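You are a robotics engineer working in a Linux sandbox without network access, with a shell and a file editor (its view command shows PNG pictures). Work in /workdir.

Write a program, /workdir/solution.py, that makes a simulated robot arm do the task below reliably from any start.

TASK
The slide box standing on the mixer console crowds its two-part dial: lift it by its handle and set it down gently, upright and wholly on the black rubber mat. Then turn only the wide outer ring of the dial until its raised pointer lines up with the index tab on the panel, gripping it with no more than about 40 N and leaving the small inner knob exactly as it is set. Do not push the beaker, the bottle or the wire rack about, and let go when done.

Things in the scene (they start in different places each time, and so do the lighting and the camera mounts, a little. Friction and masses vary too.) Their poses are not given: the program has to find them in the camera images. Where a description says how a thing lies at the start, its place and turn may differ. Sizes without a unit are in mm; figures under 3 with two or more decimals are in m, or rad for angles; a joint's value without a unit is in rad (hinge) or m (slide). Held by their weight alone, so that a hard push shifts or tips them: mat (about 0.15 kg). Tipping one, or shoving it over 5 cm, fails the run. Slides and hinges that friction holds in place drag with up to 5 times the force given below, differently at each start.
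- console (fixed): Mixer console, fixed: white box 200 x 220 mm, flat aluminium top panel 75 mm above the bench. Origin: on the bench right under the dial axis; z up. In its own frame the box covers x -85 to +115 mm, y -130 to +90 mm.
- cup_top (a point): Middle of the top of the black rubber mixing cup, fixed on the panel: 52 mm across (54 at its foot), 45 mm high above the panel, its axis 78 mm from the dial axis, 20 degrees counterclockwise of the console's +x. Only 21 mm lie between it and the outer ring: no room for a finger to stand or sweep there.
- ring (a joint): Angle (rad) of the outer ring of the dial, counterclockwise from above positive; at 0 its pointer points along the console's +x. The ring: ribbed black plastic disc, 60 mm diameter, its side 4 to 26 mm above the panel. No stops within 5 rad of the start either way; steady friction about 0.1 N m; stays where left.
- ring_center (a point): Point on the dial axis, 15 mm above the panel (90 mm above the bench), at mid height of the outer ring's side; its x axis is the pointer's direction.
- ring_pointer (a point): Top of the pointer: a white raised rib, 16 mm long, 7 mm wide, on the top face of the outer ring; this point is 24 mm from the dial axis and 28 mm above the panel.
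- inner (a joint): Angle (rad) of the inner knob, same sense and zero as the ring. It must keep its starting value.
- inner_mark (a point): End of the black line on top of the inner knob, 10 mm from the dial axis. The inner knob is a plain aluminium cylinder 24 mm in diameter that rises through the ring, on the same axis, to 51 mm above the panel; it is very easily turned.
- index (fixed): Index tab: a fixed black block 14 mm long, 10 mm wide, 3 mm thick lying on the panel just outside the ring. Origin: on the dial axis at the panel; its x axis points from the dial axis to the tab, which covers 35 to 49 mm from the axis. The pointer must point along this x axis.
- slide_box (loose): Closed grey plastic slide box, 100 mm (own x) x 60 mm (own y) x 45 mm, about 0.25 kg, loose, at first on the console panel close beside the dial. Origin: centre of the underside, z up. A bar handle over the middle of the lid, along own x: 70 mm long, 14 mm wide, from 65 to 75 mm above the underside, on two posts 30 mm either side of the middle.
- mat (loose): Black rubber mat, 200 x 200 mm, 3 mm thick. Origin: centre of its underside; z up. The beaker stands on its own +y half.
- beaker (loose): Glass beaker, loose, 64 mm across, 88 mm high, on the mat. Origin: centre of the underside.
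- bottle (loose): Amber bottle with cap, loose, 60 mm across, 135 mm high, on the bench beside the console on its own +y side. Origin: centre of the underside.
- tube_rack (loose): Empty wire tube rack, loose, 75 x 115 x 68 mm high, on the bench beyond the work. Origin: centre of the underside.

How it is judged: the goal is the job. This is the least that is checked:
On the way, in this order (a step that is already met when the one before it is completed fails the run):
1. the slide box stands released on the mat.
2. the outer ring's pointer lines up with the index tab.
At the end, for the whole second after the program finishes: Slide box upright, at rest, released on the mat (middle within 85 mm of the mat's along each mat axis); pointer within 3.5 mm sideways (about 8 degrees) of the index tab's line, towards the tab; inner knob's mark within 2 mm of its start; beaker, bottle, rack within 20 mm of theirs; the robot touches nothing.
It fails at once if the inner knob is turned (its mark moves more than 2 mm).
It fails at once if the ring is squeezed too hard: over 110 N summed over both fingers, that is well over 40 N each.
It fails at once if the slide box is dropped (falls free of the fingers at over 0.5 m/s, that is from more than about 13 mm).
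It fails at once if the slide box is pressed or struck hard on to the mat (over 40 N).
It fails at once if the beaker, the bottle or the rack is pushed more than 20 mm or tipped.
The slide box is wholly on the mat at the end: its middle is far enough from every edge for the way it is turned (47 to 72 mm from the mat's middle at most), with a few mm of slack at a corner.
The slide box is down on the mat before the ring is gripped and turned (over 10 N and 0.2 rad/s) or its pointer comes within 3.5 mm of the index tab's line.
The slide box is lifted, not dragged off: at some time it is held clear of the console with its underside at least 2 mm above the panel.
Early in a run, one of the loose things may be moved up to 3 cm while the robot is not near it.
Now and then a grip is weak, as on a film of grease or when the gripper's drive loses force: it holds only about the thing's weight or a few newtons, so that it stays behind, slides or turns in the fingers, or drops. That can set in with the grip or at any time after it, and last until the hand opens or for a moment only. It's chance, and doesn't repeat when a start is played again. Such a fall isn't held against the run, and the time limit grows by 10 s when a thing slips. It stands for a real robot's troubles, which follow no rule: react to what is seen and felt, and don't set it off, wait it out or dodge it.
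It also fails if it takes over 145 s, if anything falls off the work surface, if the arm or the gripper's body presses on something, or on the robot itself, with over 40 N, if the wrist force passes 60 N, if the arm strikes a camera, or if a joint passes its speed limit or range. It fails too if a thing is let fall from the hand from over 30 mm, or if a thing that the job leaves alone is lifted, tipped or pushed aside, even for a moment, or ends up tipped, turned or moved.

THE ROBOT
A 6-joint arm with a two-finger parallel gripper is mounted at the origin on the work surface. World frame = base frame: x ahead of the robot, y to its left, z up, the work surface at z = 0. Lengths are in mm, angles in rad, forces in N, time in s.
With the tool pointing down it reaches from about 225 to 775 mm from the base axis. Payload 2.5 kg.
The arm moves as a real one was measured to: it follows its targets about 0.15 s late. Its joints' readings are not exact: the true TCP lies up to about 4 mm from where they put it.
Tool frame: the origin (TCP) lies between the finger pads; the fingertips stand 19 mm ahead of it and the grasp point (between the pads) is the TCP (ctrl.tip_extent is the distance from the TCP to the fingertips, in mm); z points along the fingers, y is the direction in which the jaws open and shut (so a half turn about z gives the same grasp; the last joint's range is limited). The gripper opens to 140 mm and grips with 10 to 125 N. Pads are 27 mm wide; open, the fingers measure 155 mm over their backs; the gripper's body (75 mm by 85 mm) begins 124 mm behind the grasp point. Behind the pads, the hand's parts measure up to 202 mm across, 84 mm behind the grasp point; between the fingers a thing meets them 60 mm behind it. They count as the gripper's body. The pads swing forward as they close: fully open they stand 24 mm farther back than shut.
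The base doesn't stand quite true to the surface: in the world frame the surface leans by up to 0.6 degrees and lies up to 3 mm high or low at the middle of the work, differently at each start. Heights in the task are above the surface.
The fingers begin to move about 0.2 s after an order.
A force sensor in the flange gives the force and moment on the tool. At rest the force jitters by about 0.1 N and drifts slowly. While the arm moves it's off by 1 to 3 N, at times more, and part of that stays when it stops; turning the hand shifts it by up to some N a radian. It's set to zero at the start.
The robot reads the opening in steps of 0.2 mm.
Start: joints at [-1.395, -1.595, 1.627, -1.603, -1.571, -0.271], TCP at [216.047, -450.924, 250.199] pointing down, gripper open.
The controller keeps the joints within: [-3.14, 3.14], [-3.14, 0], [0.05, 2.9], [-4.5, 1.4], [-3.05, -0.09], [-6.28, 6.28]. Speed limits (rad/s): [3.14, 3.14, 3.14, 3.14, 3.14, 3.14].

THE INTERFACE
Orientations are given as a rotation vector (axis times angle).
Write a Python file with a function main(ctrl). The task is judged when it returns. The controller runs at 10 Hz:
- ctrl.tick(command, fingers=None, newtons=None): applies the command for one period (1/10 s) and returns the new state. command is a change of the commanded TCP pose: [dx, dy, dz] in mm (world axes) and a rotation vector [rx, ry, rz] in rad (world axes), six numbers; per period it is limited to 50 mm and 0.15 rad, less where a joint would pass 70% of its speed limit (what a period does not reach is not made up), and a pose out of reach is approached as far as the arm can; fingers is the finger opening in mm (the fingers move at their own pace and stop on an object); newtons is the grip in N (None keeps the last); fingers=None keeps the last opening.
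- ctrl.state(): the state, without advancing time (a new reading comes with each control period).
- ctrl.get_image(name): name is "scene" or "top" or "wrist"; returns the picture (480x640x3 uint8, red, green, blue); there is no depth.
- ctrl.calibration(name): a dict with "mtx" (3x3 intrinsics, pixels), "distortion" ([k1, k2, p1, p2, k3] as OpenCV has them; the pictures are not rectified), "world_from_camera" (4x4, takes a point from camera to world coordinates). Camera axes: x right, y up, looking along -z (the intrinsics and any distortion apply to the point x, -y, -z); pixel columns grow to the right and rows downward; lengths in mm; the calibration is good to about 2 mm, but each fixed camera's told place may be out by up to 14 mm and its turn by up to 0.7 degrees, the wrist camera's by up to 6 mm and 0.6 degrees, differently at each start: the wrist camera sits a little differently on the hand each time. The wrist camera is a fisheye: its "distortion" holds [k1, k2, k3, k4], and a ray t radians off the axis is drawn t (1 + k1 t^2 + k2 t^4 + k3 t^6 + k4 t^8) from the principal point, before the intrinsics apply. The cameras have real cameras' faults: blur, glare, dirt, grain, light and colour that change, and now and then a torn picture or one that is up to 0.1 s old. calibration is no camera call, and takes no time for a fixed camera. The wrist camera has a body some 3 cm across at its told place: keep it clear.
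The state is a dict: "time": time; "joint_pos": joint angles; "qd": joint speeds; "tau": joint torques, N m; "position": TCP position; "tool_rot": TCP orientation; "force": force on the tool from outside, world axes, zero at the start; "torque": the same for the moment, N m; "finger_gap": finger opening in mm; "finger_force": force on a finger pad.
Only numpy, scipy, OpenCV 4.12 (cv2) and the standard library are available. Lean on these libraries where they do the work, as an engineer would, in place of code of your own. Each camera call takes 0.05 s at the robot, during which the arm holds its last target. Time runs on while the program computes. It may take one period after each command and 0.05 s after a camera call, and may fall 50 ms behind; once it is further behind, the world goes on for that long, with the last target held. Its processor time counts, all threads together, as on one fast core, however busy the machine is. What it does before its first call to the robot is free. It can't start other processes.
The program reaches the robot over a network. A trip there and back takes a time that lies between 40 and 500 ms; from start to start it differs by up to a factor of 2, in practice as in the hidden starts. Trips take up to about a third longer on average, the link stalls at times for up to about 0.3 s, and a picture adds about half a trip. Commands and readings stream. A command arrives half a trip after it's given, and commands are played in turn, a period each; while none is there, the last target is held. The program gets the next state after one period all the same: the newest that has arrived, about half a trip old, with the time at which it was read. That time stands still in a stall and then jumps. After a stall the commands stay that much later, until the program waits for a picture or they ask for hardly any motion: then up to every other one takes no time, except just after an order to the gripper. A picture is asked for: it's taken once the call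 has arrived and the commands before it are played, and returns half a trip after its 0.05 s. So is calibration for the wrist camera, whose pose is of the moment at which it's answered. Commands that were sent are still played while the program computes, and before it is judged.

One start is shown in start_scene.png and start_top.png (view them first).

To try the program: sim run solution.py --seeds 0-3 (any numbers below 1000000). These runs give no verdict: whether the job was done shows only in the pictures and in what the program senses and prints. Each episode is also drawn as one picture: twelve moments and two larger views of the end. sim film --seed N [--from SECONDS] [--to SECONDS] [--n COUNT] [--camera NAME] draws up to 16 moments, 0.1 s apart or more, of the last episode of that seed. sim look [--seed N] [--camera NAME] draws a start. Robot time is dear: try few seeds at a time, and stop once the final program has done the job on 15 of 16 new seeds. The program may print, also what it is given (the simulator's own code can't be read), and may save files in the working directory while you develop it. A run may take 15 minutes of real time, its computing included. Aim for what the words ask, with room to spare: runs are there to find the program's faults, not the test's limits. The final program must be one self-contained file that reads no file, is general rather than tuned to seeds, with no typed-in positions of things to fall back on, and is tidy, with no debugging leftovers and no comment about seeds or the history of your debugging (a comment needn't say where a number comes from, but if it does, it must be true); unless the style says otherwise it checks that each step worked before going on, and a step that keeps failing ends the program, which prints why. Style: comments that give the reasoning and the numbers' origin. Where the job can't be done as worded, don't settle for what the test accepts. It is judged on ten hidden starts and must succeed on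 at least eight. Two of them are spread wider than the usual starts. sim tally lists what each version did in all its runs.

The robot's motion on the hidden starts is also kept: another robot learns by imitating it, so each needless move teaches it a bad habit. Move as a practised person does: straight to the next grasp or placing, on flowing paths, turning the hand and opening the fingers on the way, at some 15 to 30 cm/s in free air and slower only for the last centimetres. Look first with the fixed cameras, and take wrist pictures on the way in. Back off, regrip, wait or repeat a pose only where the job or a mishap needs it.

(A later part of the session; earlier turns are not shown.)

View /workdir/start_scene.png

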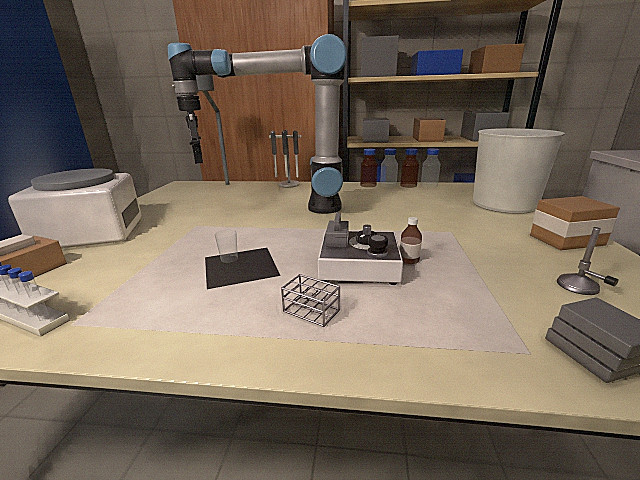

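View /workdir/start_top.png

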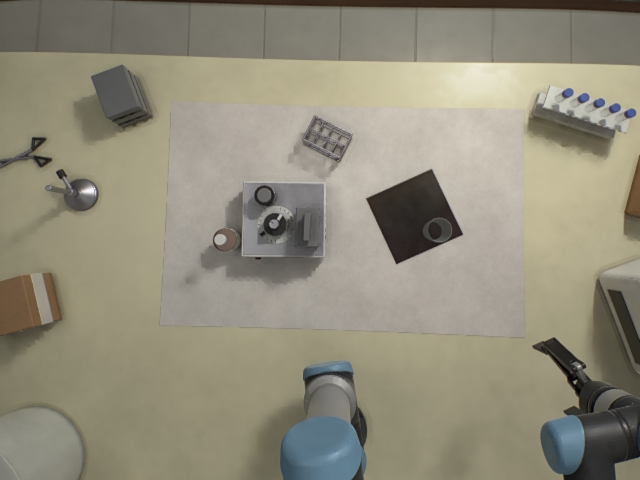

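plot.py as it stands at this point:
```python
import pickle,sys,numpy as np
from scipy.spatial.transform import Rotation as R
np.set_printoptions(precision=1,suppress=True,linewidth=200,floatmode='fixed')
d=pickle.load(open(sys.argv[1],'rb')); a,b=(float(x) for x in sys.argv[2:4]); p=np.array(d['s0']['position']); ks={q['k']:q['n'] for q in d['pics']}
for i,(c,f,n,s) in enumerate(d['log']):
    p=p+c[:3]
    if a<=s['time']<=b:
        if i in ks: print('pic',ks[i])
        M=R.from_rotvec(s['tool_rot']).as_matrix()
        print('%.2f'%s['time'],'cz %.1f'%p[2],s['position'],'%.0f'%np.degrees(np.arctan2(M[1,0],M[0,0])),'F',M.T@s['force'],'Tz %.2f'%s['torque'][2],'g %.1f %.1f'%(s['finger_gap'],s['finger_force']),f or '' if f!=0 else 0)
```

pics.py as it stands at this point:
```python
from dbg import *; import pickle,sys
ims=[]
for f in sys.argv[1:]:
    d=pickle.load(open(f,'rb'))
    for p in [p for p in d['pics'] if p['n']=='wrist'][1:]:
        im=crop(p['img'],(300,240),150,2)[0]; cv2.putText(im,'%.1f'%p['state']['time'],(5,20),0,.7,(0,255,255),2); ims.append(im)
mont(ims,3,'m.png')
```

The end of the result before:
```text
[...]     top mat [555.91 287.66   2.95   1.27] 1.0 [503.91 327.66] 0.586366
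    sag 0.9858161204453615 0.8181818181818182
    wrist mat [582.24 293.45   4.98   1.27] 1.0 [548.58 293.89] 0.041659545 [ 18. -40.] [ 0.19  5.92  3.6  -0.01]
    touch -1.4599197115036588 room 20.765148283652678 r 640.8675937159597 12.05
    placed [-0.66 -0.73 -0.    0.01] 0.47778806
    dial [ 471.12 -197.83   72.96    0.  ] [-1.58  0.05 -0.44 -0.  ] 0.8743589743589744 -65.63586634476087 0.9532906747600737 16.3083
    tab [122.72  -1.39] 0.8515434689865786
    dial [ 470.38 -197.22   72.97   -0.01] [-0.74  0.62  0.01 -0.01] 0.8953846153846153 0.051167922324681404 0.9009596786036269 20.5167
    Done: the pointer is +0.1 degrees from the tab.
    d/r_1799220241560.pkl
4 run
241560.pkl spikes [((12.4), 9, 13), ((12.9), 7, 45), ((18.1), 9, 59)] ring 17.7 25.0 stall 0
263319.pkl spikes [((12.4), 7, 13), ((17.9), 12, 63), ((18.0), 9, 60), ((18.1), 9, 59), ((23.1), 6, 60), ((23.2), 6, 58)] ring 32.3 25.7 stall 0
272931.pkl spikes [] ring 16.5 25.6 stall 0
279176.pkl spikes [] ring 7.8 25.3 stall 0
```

```bash
cd /workdir; python3 plot.py d/r_1799220263319.pkl 17.4 25.3 | cut -c1-90; python3 pics.py d/r_1799220241560.pkl d/r_1799220263319.pkl
```

View /workdir/m.png

```text
17.43 cz 101.8 [458.1 119.5 118.7] 50 F [-0.1  0.7  0.5] Tz -0.00 g 75.9 0.0 66.0
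17.53 cz 101.8 [458.1 119.6 110.4] 50 F [-0.1  0.0  0.4] Tz -0.02 g 75.9 0.0 62.5
17.63 cz 101.8 [458.1 119.6 105.2] 50 F [0.1 0.6 0.1] Tz 0.02 g 75.9 0.0 59.5
17.73 cz 101.8 [458.1 119.6 102.8] 50 F [-0.1  0.8  0.5] Tz 0.00 g 75.9 0.0 0
17.82 cz 101.8 [458.1 119.6 102.1] 50 F [-0.3  0.5  0.5] Tz 0.00 g 73.6 0.0 
17.93 cz 101.8 [458.2 119.7 101.8] 50 F [-0.4  0.6 -0.6] Tz 0.00 g 63.2 0.4 
18.03 cz 101.8 [457.7 120.2 101.8] 50 F [ -4.1 -16.2 -18.1] Tz 0.09 g 60.4 8.2 
18.12 cz 101.8 [457.3 120.5 101.9] 50 F [ -5.8 -16.5 -27.1] Tz 0.09 g 58.5 24.4 
18.23 cz 101.8 [457.3 120.6 102.0] 50 F [ -4.9 -14.0 -17.7] Tz 0.08 g 58.5 23.7 
18.32 cz 101.9 [457.3 120.6 102.0] 50 F [ -5.1 -13.8 -17.8] Tz 0.07 g 58.5 23.7 
18.43 cz 101.9 [457.3 120.5 102.0] 50 F [ -5.1 -13.7 -17.8] Tz 0.09 g 58.5 23.7 
18.53 cz 101.9 [457.3 120.6 102.0] 50 F [ -5.1 -12.9 -17.4] Tz 0.22 g 58.5 23.7 
18.63 cz 102.0 [457.2 120.6 102.0] 50 F [ -4.9 -11.3 -15.4] Tz 0.37 g 58.5 23.6 
18.73 cz 102.0 [457.1 120.7 102.1] 48 F [ -3.6  -9.6 -13.0] Tz 0.37 g 58.5 23.5 
18.83 cz 102.0 [457.1 120.7 102.1] 46 F [ -3.8  -7.6 -11.6] Tz 0.38 g 58.5 23.7 
18.93 cz 102.0 [457.1 120.8 102.1] 41 F [ -4.4  -6.2 -10.4] Tz 0.38 g 58.5 23.8 
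19.03 cz 102.1 [457.0 120.8 102.1] 36 F [-4.7 -5.5 -9.4] Tz 0.38 g 58.5 23.9 
19.12 cz 102.1 [457.0 120.8 102.1] 31 F [-4.1 -3.4 -8.8] Tz 0.39 g 58.5 24.0 
19.23 cz 102.1 [457.0 120.9 102.1] 24 F [-4.0 -3.0 -7.4] Tz 0.39 g 58.5 24.2 
19.33 cz 102.1 [457.0 120.9 102.2] 17 F [-4.1 -1.4 -5.7] Tz 0.37 g 58.5 24.3 
19.43 cz 102.1 [457.0 121.0 102.2] 11 F [-3.7 -0.8 -6.3] Tz 0.39 g 58.5 24.4 
19.53 cz 102.1 [457.0 121.0 102.2] 5 F [-2.3 -1.1 -4.9] Tz 0.38 g 58.5 24.5 
19.63 cz 102.1 [457.0 121.0 102.2] -2 F [-2.2 -0.7 -4.7] Tz 0.38 g 58.5 24.6 
19.73 cz 102.2 [457.0 121.0 102.2] -8 F [-2.1 -0.1 -3.3] Tz 0.38 g 58.5 24.7 
19.82 cz 102.2 [457.0 121.0 102.2] -14 F [-0.7  0.9 -2.6] Tz 0.39 g 58.5 24.7 
19.93 cz 102.2 [457.0 121.1 102.2] -20 F [-1.1  1.1 -2.2] Tz 0.39 g 58.5 24.8 
20.03 cz 102.2 [457.0 121.1 102.2] -25 F [-0.4  1.4 -1.1] Tz 0.37 g 58.5 24.9 76.0
20.13 cz 102.2 [457.0 121.1 102.2] -28 F [-0.6  1.6 -1.1] Tz 0.37 g 58.5 24.9 
20.23 cz 102.2 [457.0 121.1 102.2] -30 F [-0.1  1.2 -0.6] Tz 0.38 g 58.5 25.0 
pic wrist
20.80 cz 102.2 [457.0 121.0 102.2] -32 F [-0.4  0.3 -0.1] Tz 0.01 g 75.9 0.0 
20.90 cz 102.2 [457.0 121.0 102.2] -32 F [-0.3  0.1  0.0] Tz -0.01 g 75.9 0.0 
21.01 cz 102.2 [457.0 121.0 102.2] -32 F [-0.2 -0.0  0.0] Tz -0.02 g 75.9 0.0 
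21.10 cz 102.1 [457.0 121.0 102.2] -32 F [-0.4 -0.3  0.1] Tz 0.01 g 75.9 0.0 
21.21 cz 102.1 [457.0 121.0 102.2] -31 F [-0.2  0.3  0.0] Tz -0.00 g 75.9 0.0 
21.30 cz 102.1 [457.0 121.0 102.2] -30 F [ 0.1 -0.2  0.0] Tz 0.00 g 75.9 0.0 
21.41 cz 102.0 [457.0 121.0 102.2] -27 F [-0.4  0.3  0.0] Tz -0.01 g 75.9 0.0 
21.51 cz 102.0 [456.9 121.0 102.1] -23 F [-0.3 -0.2 -0.2] Tz -0.00 g 75.9 0.0 
21.60 cz 102.0 [456.9 121.1 102.1] -18 F [ 0.3  0.1 -0.2] Tz -0.02 g 75.9 0.0 
21.71 cz 101.9 [456.9 121.1 102.1] -11 F [ 0.8 -0.5  0.7] Tz 0.00 g 75.9 0.0 
21.81 cz 101.9 [456.8 121.1 102.1] -4 F [ 0.7 -0.4  0.1] Tz -0.00 g 75.9 0.0 
21.91 cz 101.9 [456.8 121.2 102.0] 3 F [-0.2  0.7  0.3] Tz -0.01 g 75.9 0.0 
22.01 cz 101.8 [456.8 121.2 102.0] 11 F [ 0.2  0.5 -0.3] Tz -0.02 g 75.9 0.0 
22.10 cz 101.8 [456.7 121.2 101.9] 18 F [-0.0  0.0 -1.1] Tz -0.01 g 75.9 0.0 
22.20 cz 101.8 [456.7 121.3 101.9] 25 F [-0.0  0.4  0.7] Tz -0.00 g 75.9 0.0 
22.31 cz 101.8 [456.7 121.3 101.9] 32 F [-0.3  0.7 -0.3] Tz 0.00 g 75.9 0.0 
22.41 cz 101.8 [456.6 121.3 101.8] 38 F [-0.3  1.2  0.6] Tz -0.00 g 75.9 0.0 
22.50 cz 101.8 [456.6 121.4 101.8] 43 F [-0.1  0.8 -0.2] Tz 0.00 g 75.9 0.0 66.0
22.61 cz 101.8 [456.6 121.4 101.8] 46 F [0.5 0.6 0.5] Tz 0.02 g 75.9 0.0 62.5
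22.71 cz 101.8 [456.6 121.4 101.8] 48 F [0.4 0.2 0.4] Tz -0.00 g 75.9 0.0 59.5
22.81 cz 101.8 [456.6 121.4 101.8] 49 F [ 0.1  0.6 -0.1] Tz -0.00 g 75.9 0.0 0
22.90 cz 101.8 [456.6 121.4 101.8] 49 F [-0.1  0.2  0.1] Tz 0.00 g 73.6 0.0 
23.01 cz 101.8 [456.6 121.4 101.8] 49 F [ 0.3  0.3 -0.0] Tz 0.01 g 63.2 0.0 
23.11 cz 101.8 [456.6 121.3 101.8] 49 F [ 0.0  5.7 -2.0] Tz -0.00 g 60.2 2.6 
23.21 cz 101.8 [457.0 121.1 102.1] 49 F [-3.1 -0.1 -8.2] Tz -0.02 g 58.3 25.7 
23.30 cz 101.9 [456.9 121.1 102.2] 49 F [-1.2  1.5 -5.0] Tz -0.02 g 58.3 25.6 
23.41 cz 102.0 [456.9 121.1 102.2] 49 F [-1.5  1.8 -5.1] Tz -0.03 g 58.3 25.6 
23.51 cz 102.0 [456.9 121.1 102.2] 49 F [-1.3  1.7 -5.0] Tz -0.02 g 58.3 25.6 
23.61 cz 102.1 [457.0 121.1 102.2] 49 F [-1.4  1.6 -4.7] Tz 0.10 g 58.3 25.6 
23.70 cz 102.1 [457.0 121.1 102.2] 49 F [-1.6  1.5 -3.8] Tz 0.37 g 58.3 25.5 
23.80 cz 102.1 [457.0 121.0 102.2] 47 F [-1.6  2.1 -2.9] Tz 0.39 g 58.3 25.5 
23.90 cz 102.2 [457.0 121.0 102.2] 45 F [-1.6  1.9 -2.7] Tz 0.40 g 58.3 25.4 
24.01 cz 102.2 [457.0 121.0 102.2] 41 F [-1.0  3.0 -2.0] Tz 0.38 g 58.3 25.4 
24.11 cz 102.2 [457.0 121.0 102.2] 35 F [-0.8  2.2 -1.2] Tz 0.40 g 58.3 25.4 
24.21 cz 102.2 [457.0 121.0 102.2] 29 F [-0.8  1.3 -1.2] Tz 0.39 g 58.3 25.3 
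24.31 cz 102.2 [457.0 121.0 102.2] 23 F [ 0.0  0.9 -1.0] Tz 0.39 g 58.3 25.3 
24.41 cz 102.2 [457.1 121.0 102.3] 17 F [ 1.0  2.0 -0.0] Tz 0.38 g 58.3 25.3 
24.50 cz 102.2 [457.1 121.0 102.3] 11 F [ 0.8  2.0 -0.5] Tz 0.38 g 58.3 25.3 
24.61 cz 102.2 [457.1 121.0 102.3] 4 F [ 0.5  2.4 -0.3] Tz 0.39 g 58.3 25.3 
24.71 cz 102.3 [457.1 120.9 102.3] -2 F [1.5 2.1 0.0] Tz 0.40 g 58.3 25.2 
24.81 cz 102.3 [457.1 120.9 102.3] -8 F [ 1.6  1.8 -0.0] Tz 0.39 g 58.3 25.2 
24.91 cz 102.3 [457.1 120.9 102.3] -14 F [1.3 1.9 0.6] Tz 0.39 g 58.3 25.2 
25.01 cz 102.3 [457.1 120.9 102.3] -20 F [0.6 2.2 0.7] Tz 0.39 g 58.3 25.2 
25.09 cz 102.3 [457.1 120.9 102.3] -24 F [0.8 0.9 0.3] Tz 0.38 g 58.3 25.2 76.0
25.21 cz 102.3 [457.1 120.9 102.3] -28 F [1.4 1.5 1.0] Tz 0.38 g 58.3 25.2
```

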